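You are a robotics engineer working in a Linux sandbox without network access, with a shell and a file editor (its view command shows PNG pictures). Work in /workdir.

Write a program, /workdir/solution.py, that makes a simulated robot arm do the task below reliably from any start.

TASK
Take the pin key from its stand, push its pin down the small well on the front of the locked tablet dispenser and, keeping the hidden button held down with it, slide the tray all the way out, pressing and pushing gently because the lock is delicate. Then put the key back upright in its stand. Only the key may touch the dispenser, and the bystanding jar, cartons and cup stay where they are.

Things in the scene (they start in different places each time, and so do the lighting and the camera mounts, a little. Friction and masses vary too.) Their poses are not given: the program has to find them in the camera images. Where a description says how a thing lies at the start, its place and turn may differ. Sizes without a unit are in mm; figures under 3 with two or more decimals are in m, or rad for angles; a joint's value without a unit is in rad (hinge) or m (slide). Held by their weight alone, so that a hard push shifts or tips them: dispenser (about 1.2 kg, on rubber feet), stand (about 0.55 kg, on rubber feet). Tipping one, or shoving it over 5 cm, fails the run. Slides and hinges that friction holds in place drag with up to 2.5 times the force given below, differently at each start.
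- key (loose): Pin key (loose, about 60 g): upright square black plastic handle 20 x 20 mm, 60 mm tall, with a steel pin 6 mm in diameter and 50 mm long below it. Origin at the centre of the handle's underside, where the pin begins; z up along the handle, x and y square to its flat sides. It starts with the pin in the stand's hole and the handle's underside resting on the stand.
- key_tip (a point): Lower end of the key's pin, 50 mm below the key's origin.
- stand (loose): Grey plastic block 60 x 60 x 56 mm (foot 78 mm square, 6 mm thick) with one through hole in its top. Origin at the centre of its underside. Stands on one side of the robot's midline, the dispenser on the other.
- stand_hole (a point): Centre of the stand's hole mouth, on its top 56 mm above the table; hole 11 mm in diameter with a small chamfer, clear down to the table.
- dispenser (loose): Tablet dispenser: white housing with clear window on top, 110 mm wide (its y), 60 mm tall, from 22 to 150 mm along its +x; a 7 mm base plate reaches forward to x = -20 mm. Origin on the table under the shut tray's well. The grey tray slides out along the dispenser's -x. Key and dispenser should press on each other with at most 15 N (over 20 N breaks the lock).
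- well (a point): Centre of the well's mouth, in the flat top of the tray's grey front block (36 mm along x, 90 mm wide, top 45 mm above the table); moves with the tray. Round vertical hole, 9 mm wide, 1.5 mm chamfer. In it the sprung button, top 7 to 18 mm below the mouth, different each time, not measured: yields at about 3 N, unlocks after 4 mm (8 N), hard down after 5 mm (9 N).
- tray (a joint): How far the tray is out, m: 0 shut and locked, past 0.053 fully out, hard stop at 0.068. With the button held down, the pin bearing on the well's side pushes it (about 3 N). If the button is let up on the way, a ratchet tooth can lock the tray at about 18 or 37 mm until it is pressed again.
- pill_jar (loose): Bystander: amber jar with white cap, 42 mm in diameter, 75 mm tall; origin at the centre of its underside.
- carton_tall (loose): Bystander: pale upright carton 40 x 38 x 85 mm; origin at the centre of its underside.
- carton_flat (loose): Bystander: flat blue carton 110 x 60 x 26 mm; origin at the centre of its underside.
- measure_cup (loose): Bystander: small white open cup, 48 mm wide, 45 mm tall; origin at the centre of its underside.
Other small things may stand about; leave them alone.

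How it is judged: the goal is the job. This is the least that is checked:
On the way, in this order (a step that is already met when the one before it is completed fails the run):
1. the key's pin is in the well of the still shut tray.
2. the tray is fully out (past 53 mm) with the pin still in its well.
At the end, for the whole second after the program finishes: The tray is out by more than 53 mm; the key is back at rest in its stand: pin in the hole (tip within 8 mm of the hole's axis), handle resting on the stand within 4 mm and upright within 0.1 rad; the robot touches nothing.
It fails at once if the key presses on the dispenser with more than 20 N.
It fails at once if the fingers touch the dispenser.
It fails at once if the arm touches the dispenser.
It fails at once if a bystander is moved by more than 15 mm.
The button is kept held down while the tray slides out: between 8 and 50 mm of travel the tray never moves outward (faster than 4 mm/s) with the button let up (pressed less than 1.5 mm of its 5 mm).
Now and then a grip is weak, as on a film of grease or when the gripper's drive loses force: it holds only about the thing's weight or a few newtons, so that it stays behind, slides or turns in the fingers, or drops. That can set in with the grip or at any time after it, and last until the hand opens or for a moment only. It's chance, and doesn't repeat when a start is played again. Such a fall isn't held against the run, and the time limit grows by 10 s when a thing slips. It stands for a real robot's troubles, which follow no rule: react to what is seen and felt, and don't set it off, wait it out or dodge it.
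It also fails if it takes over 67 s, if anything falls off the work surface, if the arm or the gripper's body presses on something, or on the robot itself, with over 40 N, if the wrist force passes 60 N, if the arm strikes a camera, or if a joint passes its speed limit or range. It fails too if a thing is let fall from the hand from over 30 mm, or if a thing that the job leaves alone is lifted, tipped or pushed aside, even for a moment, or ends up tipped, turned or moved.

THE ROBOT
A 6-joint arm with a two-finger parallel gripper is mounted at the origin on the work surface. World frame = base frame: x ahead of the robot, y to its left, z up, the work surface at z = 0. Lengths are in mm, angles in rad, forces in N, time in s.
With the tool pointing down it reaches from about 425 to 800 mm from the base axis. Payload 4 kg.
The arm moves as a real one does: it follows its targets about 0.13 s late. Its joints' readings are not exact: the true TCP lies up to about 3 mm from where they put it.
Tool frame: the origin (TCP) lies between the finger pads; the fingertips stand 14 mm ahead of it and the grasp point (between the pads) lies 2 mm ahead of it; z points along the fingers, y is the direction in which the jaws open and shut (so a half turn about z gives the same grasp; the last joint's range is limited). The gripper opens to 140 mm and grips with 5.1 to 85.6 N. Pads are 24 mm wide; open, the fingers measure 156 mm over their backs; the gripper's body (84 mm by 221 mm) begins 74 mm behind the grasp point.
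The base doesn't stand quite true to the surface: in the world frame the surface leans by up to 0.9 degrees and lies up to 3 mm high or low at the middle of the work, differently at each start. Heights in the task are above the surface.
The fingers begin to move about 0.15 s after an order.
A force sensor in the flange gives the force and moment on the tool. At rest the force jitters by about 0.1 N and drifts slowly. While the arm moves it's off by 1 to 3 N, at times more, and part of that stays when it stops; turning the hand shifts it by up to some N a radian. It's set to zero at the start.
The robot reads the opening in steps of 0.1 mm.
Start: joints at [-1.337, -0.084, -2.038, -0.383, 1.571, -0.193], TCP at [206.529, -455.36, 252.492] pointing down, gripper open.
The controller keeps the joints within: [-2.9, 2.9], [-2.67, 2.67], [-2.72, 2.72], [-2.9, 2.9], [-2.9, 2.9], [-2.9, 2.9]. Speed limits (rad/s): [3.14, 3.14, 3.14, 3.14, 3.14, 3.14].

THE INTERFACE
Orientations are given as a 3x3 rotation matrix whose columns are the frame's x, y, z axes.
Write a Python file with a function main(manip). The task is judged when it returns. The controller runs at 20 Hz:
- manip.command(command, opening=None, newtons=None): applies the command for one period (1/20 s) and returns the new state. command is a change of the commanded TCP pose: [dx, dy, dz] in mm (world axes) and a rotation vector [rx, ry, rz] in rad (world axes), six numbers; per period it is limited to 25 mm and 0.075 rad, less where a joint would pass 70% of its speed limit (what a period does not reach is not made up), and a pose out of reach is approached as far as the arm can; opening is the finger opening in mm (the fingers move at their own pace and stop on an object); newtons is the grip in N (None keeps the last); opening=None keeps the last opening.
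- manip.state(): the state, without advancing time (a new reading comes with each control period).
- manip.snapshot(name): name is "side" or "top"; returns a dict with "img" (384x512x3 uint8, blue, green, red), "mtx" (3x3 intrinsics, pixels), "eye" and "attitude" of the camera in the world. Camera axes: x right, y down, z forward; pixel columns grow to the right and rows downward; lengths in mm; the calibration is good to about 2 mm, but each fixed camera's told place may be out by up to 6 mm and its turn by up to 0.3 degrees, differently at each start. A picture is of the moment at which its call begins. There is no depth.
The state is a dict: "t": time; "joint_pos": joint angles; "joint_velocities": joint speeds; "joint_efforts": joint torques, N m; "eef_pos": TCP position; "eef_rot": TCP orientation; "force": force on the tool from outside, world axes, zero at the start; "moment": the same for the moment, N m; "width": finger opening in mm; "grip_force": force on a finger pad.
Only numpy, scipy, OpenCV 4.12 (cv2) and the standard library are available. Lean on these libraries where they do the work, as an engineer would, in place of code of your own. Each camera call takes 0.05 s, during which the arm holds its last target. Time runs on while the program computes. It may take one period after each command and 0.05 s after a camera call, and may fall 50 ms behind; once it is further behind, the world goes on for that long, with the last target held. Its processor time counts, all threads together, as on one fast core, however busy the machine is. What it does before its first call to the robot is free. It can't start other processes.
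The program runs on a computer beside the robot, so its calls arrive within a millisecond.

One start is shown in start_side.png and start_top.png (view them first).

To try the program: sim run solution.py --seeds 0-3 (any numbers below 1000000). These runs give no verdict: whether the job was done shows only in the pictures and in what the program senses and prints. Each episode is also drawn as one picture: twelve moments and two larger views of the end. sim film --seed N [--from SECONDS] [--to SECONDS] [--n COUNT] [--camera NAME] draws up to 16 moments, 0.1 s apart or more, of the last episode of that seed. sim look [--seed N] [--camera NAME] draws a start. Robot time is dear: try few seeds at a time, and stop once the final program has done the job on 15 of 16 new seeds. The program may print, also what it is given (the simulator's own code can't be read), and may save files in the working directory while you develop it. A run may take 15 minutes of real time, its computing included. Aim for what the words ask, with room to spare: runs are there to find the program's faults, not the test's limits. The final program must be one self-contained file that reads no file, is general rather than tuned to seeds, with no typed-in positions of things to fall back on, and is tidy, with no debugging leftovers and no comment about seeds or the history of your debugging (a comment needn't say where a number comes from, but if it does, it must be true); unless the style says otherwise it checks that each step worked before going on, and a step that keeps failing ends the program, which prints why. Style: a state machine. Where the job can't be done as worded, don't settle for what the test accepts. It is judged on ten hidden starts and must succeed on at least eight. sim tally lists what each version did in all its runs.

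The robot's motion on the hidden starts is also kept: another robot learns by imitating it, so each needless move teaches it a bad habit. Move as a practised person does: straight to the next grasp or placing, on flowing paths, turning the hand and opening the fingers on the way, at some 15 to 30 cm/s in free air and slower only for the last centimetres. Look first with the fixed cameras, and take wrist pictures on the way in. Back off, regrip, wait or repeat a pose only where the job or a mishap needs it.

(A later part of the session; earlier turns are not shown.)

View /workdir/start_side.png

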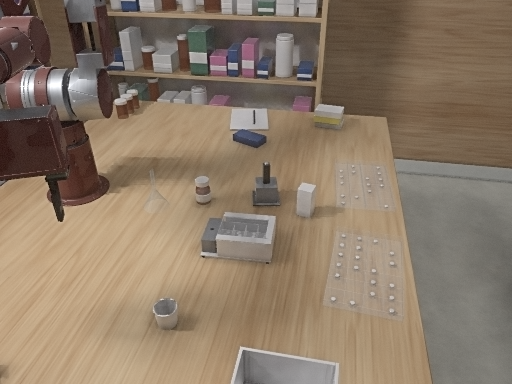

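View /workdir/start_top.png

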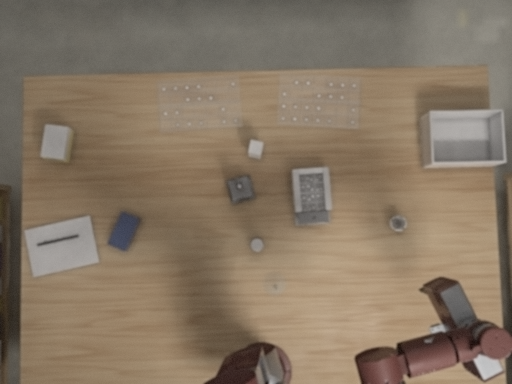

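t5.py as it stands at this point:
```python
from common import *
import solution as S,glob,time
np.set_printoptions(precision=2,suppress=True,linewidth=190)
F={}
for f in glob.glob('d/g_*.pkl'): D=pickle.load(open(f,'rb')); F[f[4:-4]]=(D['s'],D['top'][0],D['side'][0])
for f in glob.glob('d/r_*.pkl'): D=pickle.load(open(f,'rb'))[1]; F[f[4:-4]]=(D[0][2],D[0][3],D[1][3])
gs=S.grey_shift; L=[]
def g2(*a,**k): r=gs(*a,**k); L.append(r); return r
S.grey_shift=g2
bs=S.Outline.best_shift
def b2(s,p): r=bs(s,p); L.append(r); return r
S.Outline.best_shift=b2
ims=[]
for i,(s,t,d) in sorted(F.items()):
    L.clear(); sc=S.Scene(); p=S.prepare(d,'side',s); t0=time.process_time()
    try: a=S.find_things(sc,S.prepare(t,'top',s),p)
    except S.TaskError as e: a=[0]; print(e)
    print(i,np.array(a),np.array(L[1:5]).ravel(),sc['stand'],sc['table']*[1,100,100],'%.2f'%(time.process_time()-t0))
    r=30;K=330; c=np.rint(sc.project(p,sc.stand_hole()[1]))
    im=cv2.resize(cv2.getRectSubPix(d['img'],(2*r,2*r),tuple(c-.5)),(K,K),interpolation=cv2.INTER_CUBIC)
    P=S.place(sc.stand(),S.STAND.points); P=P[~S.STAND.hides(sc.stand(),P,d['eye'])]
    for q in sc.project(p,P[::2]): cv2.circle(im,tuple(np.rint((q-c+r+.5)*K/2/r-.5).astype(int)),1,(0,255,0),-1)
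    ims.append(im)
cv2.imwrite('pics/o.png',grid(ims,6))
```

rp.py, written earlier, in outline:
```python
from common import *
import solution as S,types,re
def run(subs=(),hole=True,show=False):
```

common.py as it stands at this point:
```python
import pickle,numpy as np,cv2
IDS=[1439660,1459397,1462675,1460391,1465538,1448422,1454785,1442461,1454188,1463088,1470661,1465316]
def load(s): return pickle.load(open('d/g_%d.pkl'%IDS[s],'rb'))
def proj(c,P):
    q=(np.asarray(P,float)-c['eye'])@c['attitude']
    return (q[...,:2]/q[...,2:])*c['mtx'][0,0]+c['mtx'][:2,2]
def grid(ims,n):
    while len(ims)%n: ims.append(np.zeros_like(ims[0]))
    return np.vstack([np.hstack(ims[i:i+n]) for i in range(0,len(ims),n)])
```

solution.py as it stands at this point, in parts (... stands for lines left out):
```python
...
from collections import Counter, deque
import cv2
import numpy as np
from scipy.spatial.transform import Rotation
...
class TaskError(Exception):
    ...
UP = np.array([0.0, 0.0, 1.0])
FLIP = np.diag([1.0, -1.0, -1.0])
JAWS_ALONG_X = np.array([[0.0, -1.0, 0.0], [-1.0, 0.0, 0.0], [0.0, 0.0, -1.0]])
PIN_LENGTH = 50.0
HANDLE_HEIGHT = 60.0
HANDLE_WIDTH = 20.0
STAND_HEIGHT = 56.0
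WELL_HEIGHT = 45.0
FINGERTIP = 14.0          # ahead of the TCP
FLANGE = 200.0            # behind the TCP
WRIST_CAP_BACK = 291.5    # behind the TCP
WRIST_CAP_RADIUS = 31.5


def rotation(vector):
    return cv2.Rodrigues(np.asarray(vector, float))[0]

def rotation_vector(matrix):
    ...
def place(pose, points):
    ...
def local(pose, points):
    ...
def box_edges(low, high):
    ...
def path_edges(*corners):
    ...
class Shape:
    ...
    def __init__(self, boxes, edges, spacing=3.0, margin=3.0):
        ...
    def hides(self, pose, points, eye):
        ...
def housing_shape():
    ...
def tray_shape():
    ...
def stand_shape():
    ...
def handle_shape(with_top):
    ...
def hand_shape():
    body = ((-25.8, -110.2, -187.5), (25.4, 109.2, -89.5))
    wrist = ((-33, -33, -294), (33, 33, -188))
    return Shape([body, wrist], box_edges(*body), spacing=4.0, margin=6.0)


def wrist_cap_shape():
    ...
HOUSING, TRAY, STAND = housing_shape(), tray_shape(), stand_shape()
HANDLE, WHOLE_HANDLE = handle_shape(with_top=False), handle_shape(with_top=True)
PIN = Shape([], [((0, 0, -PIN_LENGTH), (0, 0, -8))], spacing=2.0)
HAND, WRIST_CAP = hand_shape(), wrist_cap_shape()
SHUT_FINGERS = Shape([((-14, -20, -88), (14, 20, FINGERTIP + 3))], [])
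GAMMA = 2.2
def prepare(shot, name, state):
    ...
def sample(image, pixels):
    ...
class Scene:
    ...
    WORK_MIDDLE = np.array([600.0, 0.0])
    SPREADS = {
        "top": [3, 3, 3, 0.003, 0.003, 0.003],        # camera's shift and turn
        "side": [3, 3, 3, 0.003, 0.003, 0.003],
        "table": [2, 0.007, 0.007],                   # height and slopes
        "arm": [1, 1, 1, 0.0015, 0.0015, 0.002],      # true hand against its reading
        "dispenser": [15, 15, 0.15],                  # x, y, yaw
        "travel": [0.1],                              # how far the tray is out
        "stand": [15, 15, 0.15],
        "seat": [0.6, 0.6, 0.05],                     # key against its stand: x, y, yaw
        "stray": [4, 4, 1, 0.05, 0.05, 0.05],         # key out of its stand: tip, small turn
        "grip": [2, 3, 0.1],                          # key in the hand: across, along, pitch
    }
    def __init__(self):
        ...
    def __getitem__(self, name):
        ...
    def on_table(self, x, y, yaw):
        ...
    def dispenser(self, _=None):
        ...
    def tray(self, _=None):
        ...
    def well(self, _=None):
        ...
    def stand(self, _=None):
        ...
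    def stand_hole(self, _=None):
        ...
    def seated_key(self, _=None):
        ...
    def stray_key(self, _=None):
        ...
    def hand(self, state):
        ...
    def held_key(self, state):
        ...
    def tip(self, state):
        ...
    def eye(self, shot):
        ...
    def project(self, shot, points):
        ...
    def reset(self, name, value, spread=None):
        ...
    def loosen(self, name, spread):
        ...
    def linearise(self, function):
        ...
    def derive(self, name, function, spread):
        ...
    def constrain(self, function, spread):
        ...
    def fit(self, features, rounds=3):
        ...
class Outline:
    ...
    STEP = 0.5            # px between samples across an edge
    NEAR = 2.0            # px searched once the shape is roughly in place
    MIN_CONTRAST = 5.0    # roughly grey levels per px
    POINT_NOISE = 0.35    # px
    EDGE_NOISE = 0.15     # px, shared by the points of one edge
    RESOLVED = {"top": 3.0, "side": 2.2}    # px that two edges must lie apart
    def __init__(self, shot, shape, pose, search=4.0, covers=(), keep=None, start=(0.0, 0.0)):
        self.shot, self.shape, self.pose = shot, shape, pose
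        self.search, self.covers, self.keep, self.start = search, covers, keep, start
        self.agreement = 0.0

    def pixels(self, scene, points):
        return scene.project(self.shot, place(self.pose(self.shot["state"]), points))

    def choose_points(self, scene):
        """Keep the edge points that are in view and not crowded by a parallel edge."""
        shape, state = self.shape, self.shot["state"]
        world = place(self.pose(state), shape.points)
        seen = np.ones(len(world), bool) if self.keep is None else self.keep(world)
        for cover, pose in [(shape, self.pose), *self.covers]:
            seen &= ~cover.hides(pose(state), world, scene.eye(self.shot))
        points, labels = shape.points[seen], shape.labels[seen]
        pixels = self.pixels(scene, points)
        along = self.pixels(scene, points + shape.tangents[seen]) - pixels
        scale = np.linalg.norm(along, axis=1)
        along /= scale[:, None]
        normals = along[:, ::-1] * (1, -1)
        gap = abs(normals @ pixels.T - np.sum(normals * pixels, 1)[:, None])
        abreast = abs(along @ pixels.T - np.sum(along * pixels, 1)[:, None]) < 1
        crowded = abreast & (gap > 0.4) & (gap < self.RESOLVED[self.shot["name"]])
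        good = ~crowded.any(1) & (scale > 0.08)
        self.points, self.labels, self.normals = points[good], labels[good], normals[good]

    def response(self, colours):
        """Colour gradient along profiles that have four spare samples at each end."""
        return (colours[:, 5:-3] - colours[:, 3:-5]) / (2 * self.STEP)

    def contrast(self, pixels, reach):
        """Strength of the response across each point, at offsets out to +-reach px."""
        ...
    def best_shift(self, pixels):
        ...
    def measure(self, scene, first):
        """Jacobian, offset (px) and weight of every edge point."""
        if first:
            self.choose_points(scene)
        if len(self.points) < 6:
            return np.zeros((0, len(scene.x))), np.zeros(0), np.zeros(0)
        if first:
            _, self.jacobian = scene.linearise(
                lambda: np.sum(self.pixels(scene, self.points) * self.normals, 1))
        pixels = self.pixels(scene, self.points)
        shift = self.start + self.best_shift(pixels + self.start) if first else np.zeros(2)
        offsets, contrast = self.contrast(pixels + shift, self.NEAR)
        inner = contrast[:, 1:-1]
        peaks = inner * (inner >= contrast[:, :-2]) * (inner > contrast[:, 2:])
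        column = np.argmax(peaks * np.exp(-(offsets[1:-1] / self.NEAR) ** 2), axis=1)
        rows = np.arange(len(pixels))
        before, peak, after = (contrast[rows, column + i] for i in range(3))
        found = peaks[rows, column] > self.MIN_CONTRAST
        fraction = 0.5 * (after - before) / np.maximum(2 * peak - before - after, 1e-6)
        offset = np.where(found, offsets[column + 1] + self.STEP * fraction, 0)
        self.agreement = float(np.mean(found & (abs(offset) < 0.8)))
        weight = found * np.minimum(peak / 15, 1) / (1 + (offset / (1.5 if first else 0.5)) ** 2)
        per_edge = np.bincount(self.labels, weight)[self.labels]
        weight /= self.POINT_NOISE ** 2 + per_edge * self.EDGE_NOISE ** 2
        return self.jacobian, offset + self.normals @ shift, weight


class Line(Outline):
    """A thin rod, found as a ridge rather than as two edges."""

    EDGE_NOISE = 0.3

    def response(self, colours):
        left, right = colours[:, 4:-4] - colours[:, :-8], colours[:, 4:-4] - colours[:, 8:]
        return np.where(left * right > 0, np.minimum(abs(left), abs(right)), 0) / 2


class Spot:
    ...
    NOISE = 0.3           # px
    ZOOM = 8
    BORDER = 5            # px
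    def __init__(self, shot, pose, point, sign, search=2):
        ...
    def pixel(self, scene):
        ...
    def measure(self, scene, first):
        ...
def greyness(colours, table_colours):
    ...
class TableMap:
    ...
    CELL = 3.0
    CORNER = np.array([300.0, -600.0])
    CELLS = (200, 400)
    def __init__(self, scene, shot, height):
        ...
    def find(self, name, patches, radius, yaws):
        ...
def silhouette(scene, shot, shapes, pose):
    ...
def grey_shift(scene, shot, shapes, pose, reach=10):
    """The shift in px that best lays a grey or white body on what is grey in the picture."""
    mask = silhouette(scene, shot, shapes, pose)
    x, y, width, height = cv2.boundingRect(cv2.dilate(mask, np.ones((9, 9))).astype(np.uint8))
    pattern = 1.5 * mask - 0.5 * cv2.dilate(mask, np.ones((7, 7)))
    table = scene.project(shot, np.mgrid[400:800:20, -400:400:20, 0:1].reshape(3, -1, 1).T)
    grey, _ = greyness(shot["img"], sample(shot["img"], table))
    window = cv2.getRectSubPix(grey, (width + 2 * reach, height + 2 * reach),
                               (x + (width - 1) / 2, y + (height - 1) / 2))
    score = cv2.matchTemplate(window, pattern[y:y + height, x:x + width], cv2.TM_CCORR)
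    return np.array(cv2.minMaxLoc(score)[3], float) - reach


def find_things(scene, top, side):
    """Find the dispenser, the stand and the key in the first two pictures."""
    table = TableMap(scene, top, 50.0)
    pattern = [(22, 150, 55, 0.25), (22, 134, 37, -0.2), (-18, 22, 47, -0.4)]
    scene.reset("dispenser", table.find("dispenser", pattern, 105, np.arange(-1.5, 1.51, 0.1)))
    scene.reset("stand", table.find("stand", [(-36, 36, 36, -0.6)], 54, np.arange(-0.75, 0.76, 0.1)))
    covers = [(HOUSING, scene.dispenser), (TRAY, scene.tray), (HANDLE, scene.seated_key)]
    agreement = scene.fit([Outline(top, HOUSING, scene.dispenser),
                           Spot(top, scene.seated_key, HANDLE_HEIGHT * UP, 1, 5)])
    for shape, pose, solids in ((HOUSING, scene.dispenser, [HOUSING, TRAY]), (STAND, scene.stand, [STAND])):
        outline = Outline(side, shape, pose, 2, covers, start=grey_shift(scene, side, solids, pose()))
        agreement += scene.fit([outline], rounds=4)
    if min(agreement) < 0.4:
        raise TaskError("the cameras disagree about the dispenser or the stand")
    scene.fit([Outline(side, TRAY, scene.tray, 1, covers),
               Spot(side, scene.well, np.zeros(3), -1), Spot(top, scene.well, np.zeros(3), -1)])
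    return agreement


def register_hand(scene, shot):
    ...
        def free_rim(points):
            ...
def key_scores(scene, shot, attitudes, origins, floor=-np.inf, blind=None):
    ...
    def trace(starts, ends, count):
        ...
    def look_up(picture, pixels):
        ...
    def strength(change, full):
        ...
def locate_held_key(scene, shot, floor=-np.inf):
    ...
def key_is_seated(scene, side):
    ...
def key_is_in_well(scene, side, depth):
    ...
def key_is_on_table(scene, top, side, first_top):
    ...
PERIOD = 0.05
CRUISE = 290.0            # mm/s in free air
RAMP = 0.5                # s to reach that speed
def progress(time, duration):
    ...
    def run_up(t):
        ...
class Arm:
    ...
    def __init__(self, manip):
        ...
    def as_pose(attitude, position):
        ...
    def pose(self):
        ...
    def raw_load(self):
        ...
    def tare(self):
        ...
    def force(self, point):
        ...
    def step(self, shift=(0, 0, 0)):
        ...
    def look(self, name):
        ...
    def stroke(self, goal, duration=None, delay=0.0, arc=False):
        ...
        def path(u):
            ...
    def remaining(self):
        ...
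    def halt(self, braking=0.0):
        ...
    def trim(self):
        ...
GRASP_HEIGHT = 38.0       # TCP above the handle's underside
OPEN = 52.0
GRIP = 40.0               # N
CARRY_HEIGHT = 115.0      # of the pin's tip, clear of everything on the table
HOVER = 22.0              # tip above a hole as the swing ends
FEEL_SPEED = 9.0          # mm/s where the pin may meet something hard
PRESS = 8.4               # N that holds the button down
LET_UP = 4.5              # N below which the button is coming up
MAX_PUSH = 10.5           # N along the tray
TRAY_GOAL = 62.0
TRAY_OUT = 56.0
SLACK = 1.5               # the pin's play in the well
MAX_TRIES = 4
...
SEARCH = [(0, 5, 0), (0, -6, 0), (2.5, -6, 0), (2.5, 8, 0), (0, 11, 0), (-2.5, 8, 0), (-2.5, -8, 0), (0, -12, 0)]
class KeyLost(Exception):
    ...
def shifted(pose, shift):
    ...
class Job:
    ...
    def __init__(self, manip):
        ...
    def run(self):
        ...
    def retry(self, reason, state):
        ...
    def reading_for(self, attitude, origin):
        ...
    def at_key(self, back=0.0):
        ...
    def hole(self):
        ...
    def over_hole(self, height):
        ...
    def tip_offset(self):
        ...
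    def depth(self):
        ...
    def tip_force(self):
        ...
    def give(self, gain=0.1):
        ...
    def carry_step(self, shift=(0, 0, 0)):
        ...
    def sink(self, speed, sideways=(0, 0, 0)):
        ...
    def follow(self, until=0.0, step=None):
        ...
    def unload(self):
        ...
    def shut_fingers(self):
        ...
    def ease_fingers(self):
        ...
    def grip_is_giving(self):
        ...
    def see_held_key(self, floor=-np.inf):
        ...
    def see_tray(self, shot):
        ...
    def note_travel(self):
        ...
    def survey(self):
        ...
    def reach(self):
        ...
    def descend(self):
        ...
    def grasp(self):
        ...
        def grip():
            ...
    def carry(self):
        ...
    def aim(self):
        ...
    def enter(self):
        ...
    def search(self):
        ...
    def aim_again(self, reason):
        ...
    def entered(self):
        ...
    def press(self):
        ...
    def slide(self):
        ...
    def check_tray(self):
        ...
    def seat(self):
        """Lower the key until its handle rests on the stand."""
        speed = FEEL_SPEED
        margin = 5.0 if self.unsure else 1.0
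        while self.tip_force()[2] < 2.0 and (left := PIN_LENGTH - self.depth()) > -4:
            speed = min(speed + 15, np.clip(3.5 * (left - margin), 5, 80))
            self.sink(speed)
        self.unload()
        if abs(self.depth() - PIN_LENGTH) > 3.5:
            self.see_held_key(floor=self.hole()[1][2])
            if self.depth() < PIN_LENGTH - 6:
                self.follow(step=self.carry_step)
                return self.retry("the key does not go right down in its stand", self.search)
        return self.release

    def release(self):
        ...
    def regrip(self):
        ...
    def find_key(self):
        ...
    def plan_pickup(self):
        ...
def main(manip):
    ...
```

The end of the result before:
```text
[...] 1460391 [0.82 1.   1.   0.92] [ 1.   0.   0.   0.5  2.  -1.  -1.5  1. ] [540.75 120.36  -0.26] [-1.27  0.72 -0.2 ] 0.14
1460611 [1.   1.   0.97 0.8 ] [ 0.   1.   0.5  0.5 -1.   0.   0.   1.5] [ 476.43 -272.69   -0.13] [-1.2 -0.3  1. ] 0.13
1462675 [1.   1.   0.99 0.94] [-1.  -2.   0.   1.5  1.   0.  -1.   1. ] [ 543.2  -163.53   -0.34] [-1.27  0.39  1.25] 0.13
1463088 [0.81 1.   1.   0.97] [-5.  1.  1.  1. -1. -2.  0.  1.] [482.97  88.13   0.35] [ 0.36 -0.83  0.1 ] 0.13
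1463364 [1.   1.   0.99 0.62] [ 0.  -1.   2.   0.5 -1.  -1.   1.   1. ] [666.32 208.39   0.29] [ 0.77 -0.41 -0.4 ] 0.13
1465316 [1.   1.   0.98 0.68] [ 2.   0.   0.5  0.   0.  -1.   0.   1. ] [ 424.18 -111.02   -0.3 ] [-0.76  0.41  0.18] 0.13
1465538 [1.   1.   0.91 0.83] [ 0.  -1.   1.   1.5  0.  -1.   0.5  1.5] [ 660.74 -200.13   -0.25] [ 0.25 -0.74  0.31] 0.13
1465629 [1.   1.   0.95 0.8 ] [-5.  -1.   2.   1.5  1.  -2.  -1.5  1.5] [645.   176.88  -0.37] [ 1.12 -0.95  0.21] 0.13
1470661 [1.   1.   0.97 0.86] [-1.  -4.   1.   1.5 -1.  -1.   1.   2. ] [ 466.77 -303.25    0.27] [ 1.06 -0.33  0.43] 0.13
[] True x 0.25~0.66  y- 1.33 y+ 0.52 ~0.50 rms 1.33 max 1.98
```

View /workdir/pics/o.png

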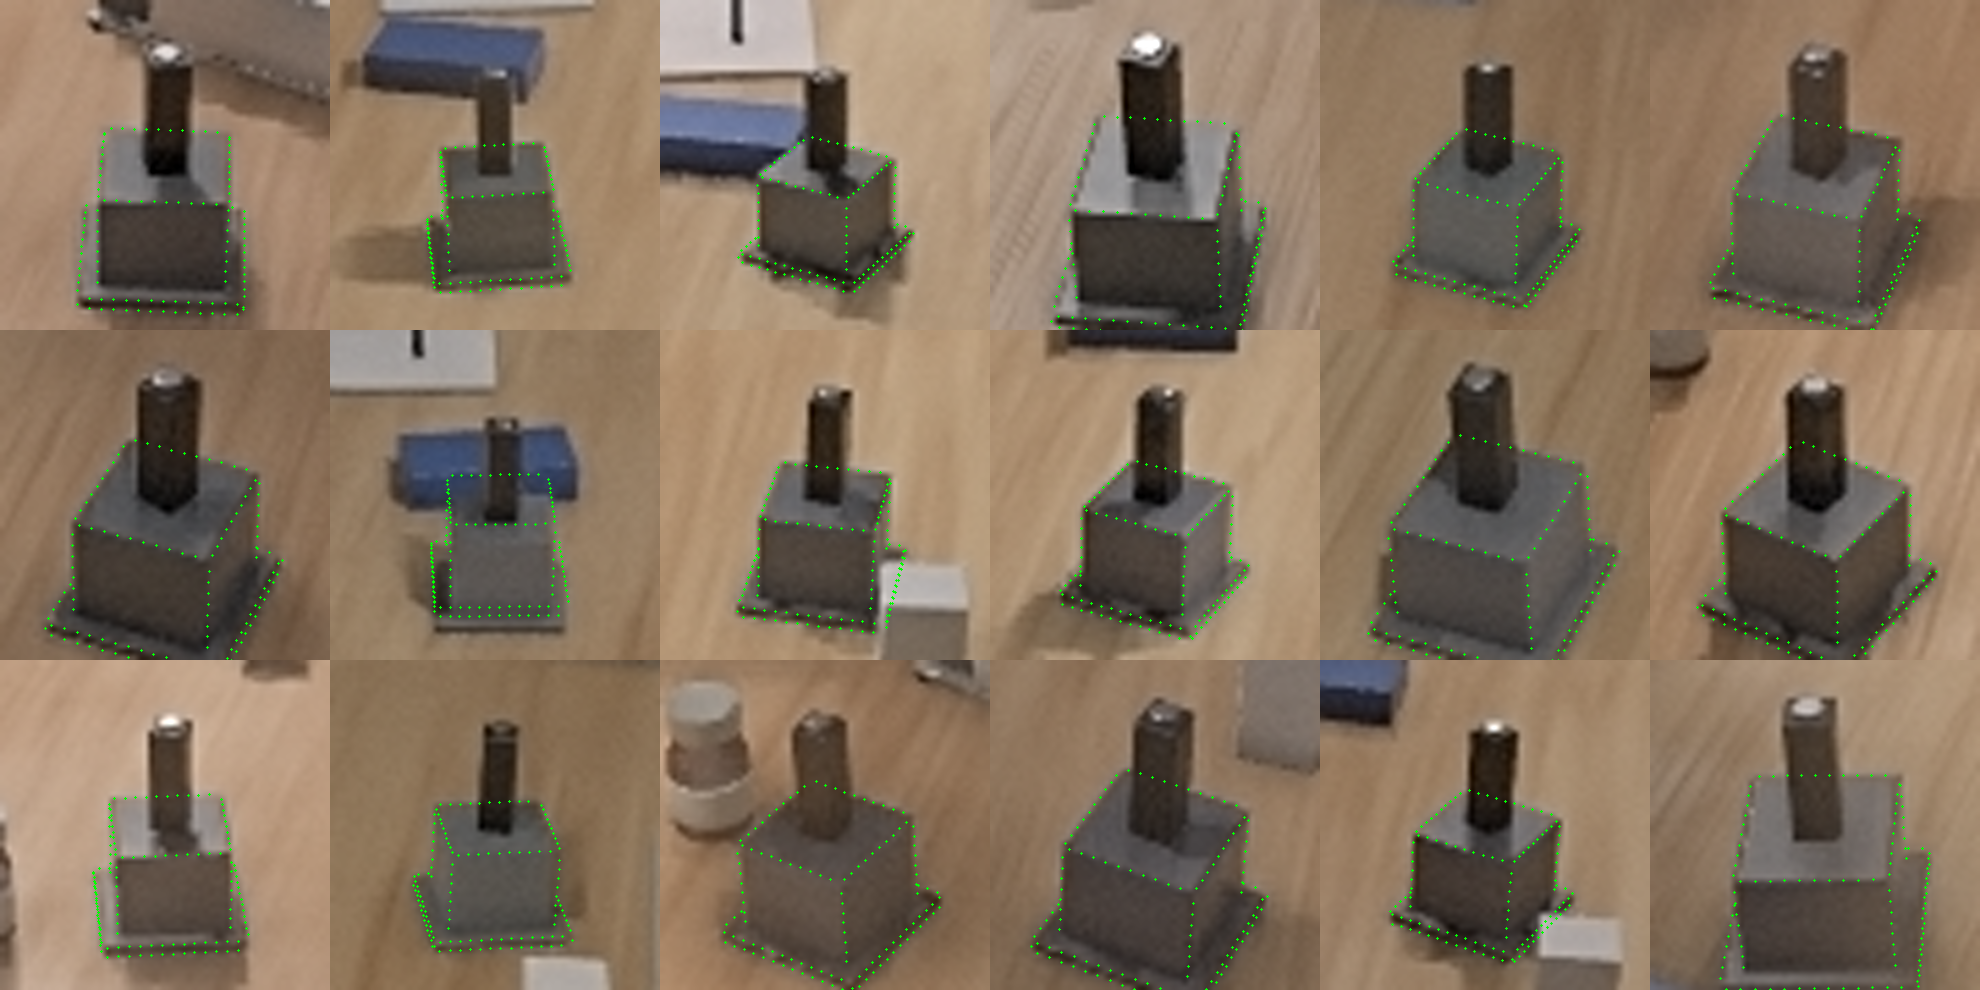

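```bash
cd /workdir; python3 - <<'E'
exec(open('ed.py').read())
between("    def choose_points","    def response",'''    def choose_points(self, scene):
        """Keep the edge points in view, and mark those not crowded by a parallel edge."""
        shape, state = self.shape, self.shot["state"]
        world = place(self.pose(state), shape.points)
        along = self.pixels(scene, shape.points + shape.tangents) - self.pixels(scene, shape.points)
        scale = np.linalg.norm(along, axis=1)
        seen = scale > 0.08
        if self.keep is not None:
            seen &= self.keep(world)
        for cover, pose in [(shape, self.pose), *self.covers]:
            seen &= ~cover.hides(pose(state), world, scene.eye(self.shot))
        self.points, self.labels = shape.points[seen], shape.labels[seen]
        along = along[seen] / scale[seen, None]
        self.normals = along[:, ::-1] * (1, -1)
        pixels = self.pixels(scene, self.points)
        gap = abs(self.normals @ pixels.T - np.sum(self.normals * pixels, 1)[:, None])
        abreast = abs(along @ pixels.T - np.sum(along * pixels, 1)[:, None]) < 1
        self.clear = ~np.any(abreast & (gap > 0.4) & (gap < self.RESOLVED[self.shot["name"]]), axis=1)

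''')
rep("if len(self.points) < 6:","if self.clear.sum() < 6:")
rep('''found = peaks[rows, column] > self.MIN_CONTRAST''','''found = self.clear & (peaks[rows, column] > self.MIN_CONTRAST)''')
rep("float(np.mean(found & (abs(offset) < 0.8)))","np.sum(found & (abs(offset) < 0.8)) / self.clear.sum()")
rep('''    grey, _ = greyness(shot["img"], sample(shot["img"], table))
''','''    grey = np.minimum(2 * greyness(shot["img"], sample(shot["img"], table))[0], 1)
''')
rep("Outline(side, shape, pose, 2, covers","Outline(side, shape, pose, 2, covers")
save()
E
cat >> t5.py <<'E'
print('margins with a wide search')
for i,(s,t,d) in sorted(F.items()):
    sc=S.Scene(); p=S.prepare(d,'side',s); S.find_things(sc,S.prepare(t,'top',s),p); out=''
    for shape,pose in ((S.HOUSING,sc.dispenser),(S.STAND,sc.stand)):
        o=S.Outline(p,shape,pose,6,[(S.HANDLE,sc.seated_key)]); o.choose_points(sc); px=o.pixels(sc,o.points)
        off,c=o.contrast(px,9); st=np.arange(-6,6.1,.5); sh=np.dstack(np.meshgrid(st,st)).reshape(-1,2)
        col=np.rint((sh@o.normals.T-off[0])/.5).astype(int); v=np.sqrt(c)[np.arange(len(px)),col].mean(1); n=abs(sh).max(1)<1.6
        out+=' %.2f'%(v[~n].max()/v[n].max())
    print(i,out,end=' |')
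E
export OMP_NUM_THREADS=1 OPENBLAS_NUM_THREADS=1; python3 t5.py; python3 -c "
from rp import *
run()"
```

```text
1439660 [1.   1.   0.95 0.89] [-2.  -2.   0.5  1.   0.  -1.   0.5  1.5] [580.4  -63.96   0.16] [ 0.86 -0.47  0.78] 0.14
1442461 [1.   1.   1.   0.93] [-1.  -3.   0.   1.5  0.  -2.  -0.5  2. ] [488.39 188.6    0.27] [-0.    0.11  0.68] 0.13
1448422 [0.98 1.   0.96 0.81] [-2.   0.   2.   1.5 -1.  -3.   0.5  2. ] [537.48 286.73  -0.35] [ 0.64 -0.09  1.5 ] 0.13
1449178 [1.   1.   0.96 0.87] [ 0.   0.   1.5  0.5 -2.   1.   1.5  0.5] [ 520.03 -249.09    0.09] [-0.17  0.55  1.01] 0.14
1451432 [1.   1.   0.99 0.76] [-3. -1.  0.  1. -1. -1.  1.  1.] [585.37 114.65  -0.29] [ 0.23  0.18 -0.16] 0.13
1454188 [0.9  1.   1.   0.95] [-1.   1.   0.5  1.   0.  -1.   0.   1. ] [ 576.07 -146.56   -0.1 ] [ 0.07 -0.6   0.17] 0.13
1454785 [1.   1.   0.97 0.8 ] [ 0. -3.  2.  2. -1. -1.  1.  1.] [ 566.25 -224.     -0.12] [ 0.42 -0.28 -0.13] 0.13
1454873 [1.  1.  1.  0.7] [ 0.   3.   0.   0.   1.   0.  -1.   0.5] [542.14 243.31   0.18] [-0.7  -0.07 -0.21] 0.14
1459397 [0.82 1.   0.96 0.69] [ 1.   5.   1.   1.5  1.  -2.   0.   2. ] [649.18 119.99  -0.05] [-1.02 -1.14  0.26] 0.14
1460391 [0.82 1.   1.   0.92] [ 1.   0.   0.   1.   2.  -1.  -1.5  1. ] [540.72 120.34  -0.26] [-1.24  0.71 -0.19] 0.14
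1460611 [1.   1.   0.97 0.81] [ 1.   1.  -0.5  0.5 -1.   0.   1.   1.5] [ 476.51 -272.95   -0.12] [-1.15 -0.29  0.97] 0.14
1462675 [1.   1.   0.99 0.94] [-1.  -2.   0.   1.5  1.   0.  -1.   1.5] [ 543.22 -163.51   -0.34] [-1.29  0.39  1.24] 0.13
1463088 [0.81 1.   1.   0.97] [-5.  1.  1.  1. -1. -2.  0.  1.] [482.92  88.1    0.35] [ 0.38 -0.86  0.1 ] 0.13
1463364 [1.   1.   0.99 0.62] [ 0.  -1.   2.   0.5 -1.  -1.   0.5  2. ] [666.27 208.42   0.3 ] [ 0.78 -0.42 -0.4 ] 0.13
1465316 [1.   1.   0.98 0.69] [ 2.   0.   0.5  0.   0.  -1.   0.   2. ] [ 424.09 -110.88   -0.3 ] [-0.78  0.41  0.2 ] 0.13
1465538 [1.   1.   0.91 0.83] [ 0.  -1.   1.   1.5  0.  -1.   0.5  2. ] [ 660.73 -200.16   -0.25] [ 0.26 -0.72  0.3 ] 0.14
1465629 [1.   1.   0.95 0.8 ] [-5.  -1.   2.   1.5  1.  -2.  -1.5  1.5] [644.99 176.9   -0.37] [ 1.13 -0.97  0.21] 0.14
1470661 [1.   1.   0.97 0.86] [-1.  -4.   1.   1.5 -1.   0.   1.   0.5] [ 466.74 -303.24    0.27] [ 1.06 -0.32  0.43] 0.14
margins with a wide search
1439660  0.85 0.90 |1442461  0.81 0.90 |1448422  0.83 0.90 |1449178  0.86 0.87 |1451432  0.80 0.93 |1454188  0.81 0.95 |1454785  0.85 0.96 |1454873  0.78 0.97 |1459397  0.82 0.93 |1460391  0.79 0.87 |1460611  0.86 0.91 |1462675  0.84 0.90 |1463088  0.85 0.91 |1463364  0.78 0.98 |1465316  0.81 0.94 |1465538  0.83 0.93 |1465629  0.83 0.89 |1470661  0.86 0.91 |[] True x 0.26~0.67  y- 1.30 y+ 0.48 ~0.51 rms 1.32 max 1.94
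```

```bash
cd /workdir; python3 - <<'E'
from common import *
for n in ('top','side'):
  R=[]
  for s in range(12):
    im=np.mean([c['img'] for c in load(s)[n]],0).astype(np.float32); Y=im@np.float32([.114,.587,.299]); out=[]
    for C in (im[...,0]-Y,im[...,2]-Y):
      for ax in (1,0):
        g=lambda a:np.gradient(cv2.GaussianBlur(a,(0,0),.8),axis=ax)**2
        a,b=np.sqrt(g(Y)),np.sqrt(g(C)); v=[np.mean(a*np.roll(b,-k,ax)) for k in (-1,0,1)]
        out.append(.5*(v[2]-v[0])/(2*v[1]-v[0]-v[2]))
    R.append(out)
  print(n,'chroma shift (Bx,By,Rx,Ry)',np.mean(R,0).round(2),np.std(R,0).round(2))
E
python3 -c "
from rp import *
run([('+ tint ** 2','+ 0*tint ** 2')]); run([('BACK = 291.5','BACK = 290.7')]);run([('BACK = 291.5','BACK = 290.7')],hole=False)
run([('BACK = 291.5','BACK = 290.7'),('NOISE = 0.3           # px','NOISE = 0.5')])
run([('BACK = 291.5','BACK = 290.7'),('109.2, -89.5','108.6, -89.5'),('-110.2','-109.8')])
"
```

```text
top chroma shift (Bx,By,Rx,Ry) [-0.01 -0.23 -0.04 -0.24] [0.1  0.06 0.13 0.09]
side chroma shift (Bx,By,Rx,Ry) [ 0.05 -0.01  0.06  0.02] [0.05 0.06 0.04 0.07]
['+ 0*tint ** 2'] True x 0.25~0.65  y- 1.08 y+ 0.45 ~0.41 rms 1.16 max 1.92
['BACK = 290.7'] True x 0.30~0.66  y- 1.11 y+ 0.71 ~0.50 rms 1.28 max 1.70
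['BACK = 290.7'] False x 0.29~0.66  y- 1.28 y+ 0.63 ~0.54 rms 1.36 max 1.94
['BACK = 290.7', 'NOISE = 0.5'] True x 0.25~0.65  y- 1.03 y+ 0.54 ~0.62 rms 1.24 max 1.90
['BACK = 290.7', '108.6, -89.5', '-109.8'] True x 0.33~0.57  y- 0.83 y+ 0.77 ~0.52 rms 1.16 max 1.58
```

```bash
cd /workdir; python3 - <<'E'
exec(open('ed.py').read())
rep("WRIST_CAP_BACK = 291.5","WRIST_CAP_BACK = 290.7")
rep('((-25.8, -110.2, -187.5), (25.4, 109.2, -89.5))','((-25.8, -109.8, -187.5), (25.4, 108.6, -89.5))')
rep('''    return np.array(cv2.minMaxLoc(score)[3], float) - reach
''','''    return np.array(cv2.minMaxLoc(score)[3], float) - reach + (0.5, 1.2)    # less the match's measured bias
''')
rep("Outline(side, shape, pose, 2, covers","Outline(side, shape, pose, 1.5, covers")
rep('''Spot(top, scene.well, np.zeros(3), -1)])
    return agreement
''','''Spot(top, scene.well, np.zeros(3), -1)])
''')
rep('''            speed = min(speed + 15, np.clip(3.5 * (left - margin), 5, 80))
''','''            fastest = FEEL_SPEED if self.unsure and self.depth() < 12 else 80
            speed = min(speed + 15, np.clip(3.5 * (left - margin), 5, fastest))
''')
save()
E
cat > inj.py <<'E'
ST={'t0':None,'done':False}
def inject(job,tag,c,o,n):
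    t=job.arm.state['t']; sc=job.scene; st=job.arm.state
    if ST['done']: return c,o,n
    tipz=sc.tip(st)[2]
    trig={'stay_stand':tag=='carry','drop':tag=='carry' and tipz>100 and abs(st['eef_pos'][1])<60,
      'drop_back':tag=='carry' and job.tray_out and tipz>100 and abs(st['eef_pos'][1])<40,
      'slide_down':tag=='carry' and tipz>100 and abs(st['eef_pos'][1])<60,
      'press':tag=='press' and job.depth()>7,'slide':tag=='slide' and sc['travel'][0]>25,
      'stay_well':tag=='carry' and job.tray_out,'seat':tag=='seat' and job.depth()>20}[MODE]
    if ST['t0'] is None and trig: ST['t0']=t
    if ST['t0'] is None: return c,o,n
    dur={'stay_stand':.7,'drop':.2,'drop_back':.2,'slide_down':.04,'press':30,'slide':30,'stay_well':.7,'seat':.2}[MODE]
    if t-ST['t0']>dur or (o or 0)>1: ST['done']=True; return c,o,n
    return c,job.grip_width+{'press':.15,'slide':.15,'slide_down':.6,'stay_well':.5}.get(MODE,1.5),n
E
cat > go.sh <<'E'
(cat solution.py devtail.py inj.py; echo "MODE='$1'") > dev_$1.py; echo "== $1"; sim run dev_$1.py --seeds $2 | grep -v '^1 run' | sed 's/  peaks.*{/  {/' | tr -s '\n ' ; rm dev_$1.py
E
cat solution.py devtail.py > dev.py; sim run dev.py --seeds 14-15 | grep -v drawn;  sh go.sh stay_stand 10; sh go.sh press 11; sh go.sh slide 12; sh go.sh stay_well 13; sh go.sh drop 16; sh go.sh slide_down 17
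```

```text
seed 14: ran (22.26 s, 0.16 s of it while the program computed)
  peaks (forces smoothed over 0.04 s; joint_speed as a share of its limit): {'wrist_N': 10.71, 'joint_speed': 0.22}
  printed:
    1454873 survey@0.0 reach@0.1 descend@3.6 grasp@4.5 carry@4.9 aim@7.9 enter@8.4[-0.29 37.78  0.2 ] press@9.3 slide@10.4 d=12.5 check_tray@14.2 
      >>the tray is 60 mm out
     carry@14.3 aim@17.3 enter@17.8[-0.68 38.41  0.28] seat@18.9 release@20.0 d=49.4 DONE enter:lat0.1,z-1.3..0.3 press:lat1.3,z-0.6..7.9 slide:lat5.7,z6.3..11.3 seat:lat0.6,z-1.2..1.1
seed 15: ran (20.7 s, 0.15 s of it while the program computed)
  peaks (forces smoothed over 0.04 s; joint_speed as a share of its limit): {'wrist_N': 10.61, 'joint_speed': 0.33}
  printed:
    1460611 survey@0.0 reach@0.1 descend@1.8 grasp@2.7 carry@3.1 aim@5.8 enter@6.3[-0.07 37.83 -0.15] press@7.2 slide@8.8 d=20.0 check_tray@12.6 
      >>the tray is 63 mm out
     carry@12.8 aim@15.6 enter@16.1[-0.13 38.03 -0.03] seat@17.2 release@18.4 d=50.4 DONE enter:lat0.1,z-1.6..-0.1 press:lat1.4,z-0.8..7.9 slide:lat5.0,z6.2..11.1 seat:lat0.6,z-1.2..1.8
2 run
== stay_stand
seed 10: ran (29.25 s, 0.15 s of it while the program computed)
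 {'wrist_N': 10.82, 'joint_speed': 0.26}
 printed:
 1470661 survey@0.0 reach@0.1 descend@1.7 grasp@2.6 carry@3.0 
 >>the key left the fingers
 find_key@4.2 reach@5.2 descend@5.8 grasp@6.8 carry@7.2 aim@10.2 enter@10.7[-0.81 37.77 -0.39] press@12.2 
 >>the key slips as it presses
 regrip@12.9 press@13.7 
 >>the key slips as it presses
 regrip@14.2 
 >>the key has moved in the fingers
 press@14.9 slide@16.1 d=16.4 check_tray@19.8 
 >>the tray is 62 mm out
 carry@19.9 aim@22.9 enter@23.4[-1.23 27.86 -0.71] seat@25.0 release@26.9 d=46.2 DONE enter:lat0.2,z-1.3..0.5 press:lat1.3,z-0.7..8.4 slide:lat5.3,z7.2..10.8 seat:lat2.8,z-1.3..4.8
seed 10 drawn, picture: /workdir/pics/film_45_10.png
== press
seed 11: ran (26.9 s, 0.15 s of it while the program computed)
 {'wrist_N': 10.82, 'joint_speed': 0.35}
 printed:
 1465316 survey@0.0 reach@0.1 descend@2.1 grasp@3.0 carry@3.4 aim@5.5 enter@6.0[ 1.19 37.83 0.04] press@7.0 
 >>the key slips as it presses
 regrip@7.5 press@8.4 slide@9.6 d=15.6 
 >>the key slips as the tray slides
 regrip@10.8 press@11.5 
 >>the pin is not on the button
 aim@12.6 enter@13.1[ 0.23 38.28 -0.31] press@14.8 
 >>the pin is not on the button
 aim@16.9 
 >>the key has moved in the fingers
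 enter@17.4[-0.58 31. 0.1 ] press@19.9 
 >>the pin is not on the button
 aim@21.6 enter@22.1[-0.58 30.94 0.11] press@23.9 STOPPED the pin is not on the button (4 times) enter:lat0.2,z-1.1..0.6 press:lat5.9,z-5.2..11.1 slide:lat4.9,z6.8..11.6
seed 11 drawn, picture: /workdir/pics/film_46_11.png
== slide
seed 12: ran (40.4 s, 0.15 s of it while the program computed)
 {'wrist_N': 11.13, 'joint_speed': 0.3}
 printed:
 1451432 survey@0.0 reach@0.1 descend@3.1 grasp@4.0 carry@4.5 aim@6.8 enter@7.2[ 1.16 39.02 0.26] press@8.1 slide@9.2 d=15.2 
 >>the key slips as the tray slides
 regrip@11.8 
 >>the key has moved in the fingers
 press@12.6 
 >>the pin is not on the button
 aim@13.8 enter@14.2[ 0.62 29.47 0.89] search@14.8 press@15.3 slide@16.6 d=14.4 check_tray@19.0 
 >>the tray is 60 mm out
 carry@19.1 aim@21.4 enter@21.9[ 0.64 35.82 0.92] seat@23.6 
 >>the key does not go right down in its stand
 search@24.9 seat@26.1 
 >>the key does not go right down in its stand
 search@26.8 seat@32.3 
 >>the key has moved in the fingers
 
 >>the key does not go right down in its stand
 search@32.5 seat@38.9 STOPPED the key does not go right down in its stand (4 times) enter:lat1.0,z-1.8..0.7 press:lat3.2,z-3.9..10.6 slide:lat6.7,z6.5..11.5 seat:lat3.2,z-2.2..4.3
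seed 12 drawn, picture: /workdir/pics/film_47_12.png
== stay_well
seed 13: stopped at 67.00 s: out of time (67.0 s, 0.26 s of it while the program computed)
 {'wrist_N': 11.73, 'joint_speed': 0.7}
seed 13 drawn, picture: /workdir/pics/film_48_13.png
== drop
seed 16: ran (14.05 s, 0.25 s of it while the program computed)
 {'wrist_N': 2.8, 'joint_speed': 0.2}
 printed:
 1463364 survey@0.0 reach@0.1 descend@3.6 grasp@4.5 carry@5.0 
 >>the key left the fingers
 find_key@7.2 STOPPED the key is nowhere to be seen
seed 16 drawn, picture: /workdir/pics/film_49_16.png
== slide_down
seed 17: ran (20.99 s, 0.14 s of it while the program computed)
 {'wrist_N': 10.98, 'joint_speed': 0.25}
 printed:
 1449178 survey@0.0 reach@0.1 descend@1.9 grasp@2.8 carry@3.2 aim@6.0 enter@6.5[ 1.11 36.37 -0.35] press@7.4 slide@9.3 d=21.9 check_tray@13.0 
 >>the tray is 61 mm out
 carry@13.2 aim@15.9 enter@16.4[ 0.85 36.51 -0.46] seat@17.5 release@18.7 d=50.3 DONE enter:lat0.1,z-1.5..0.3 press:lat1.3,z-1.0..8.3 slide:lat6.0,z6.5..11.7 seat:lat0.9,z-1.3..1.4
seed 17 drawn, picture: /workdir/pics/film_50_17.png
```

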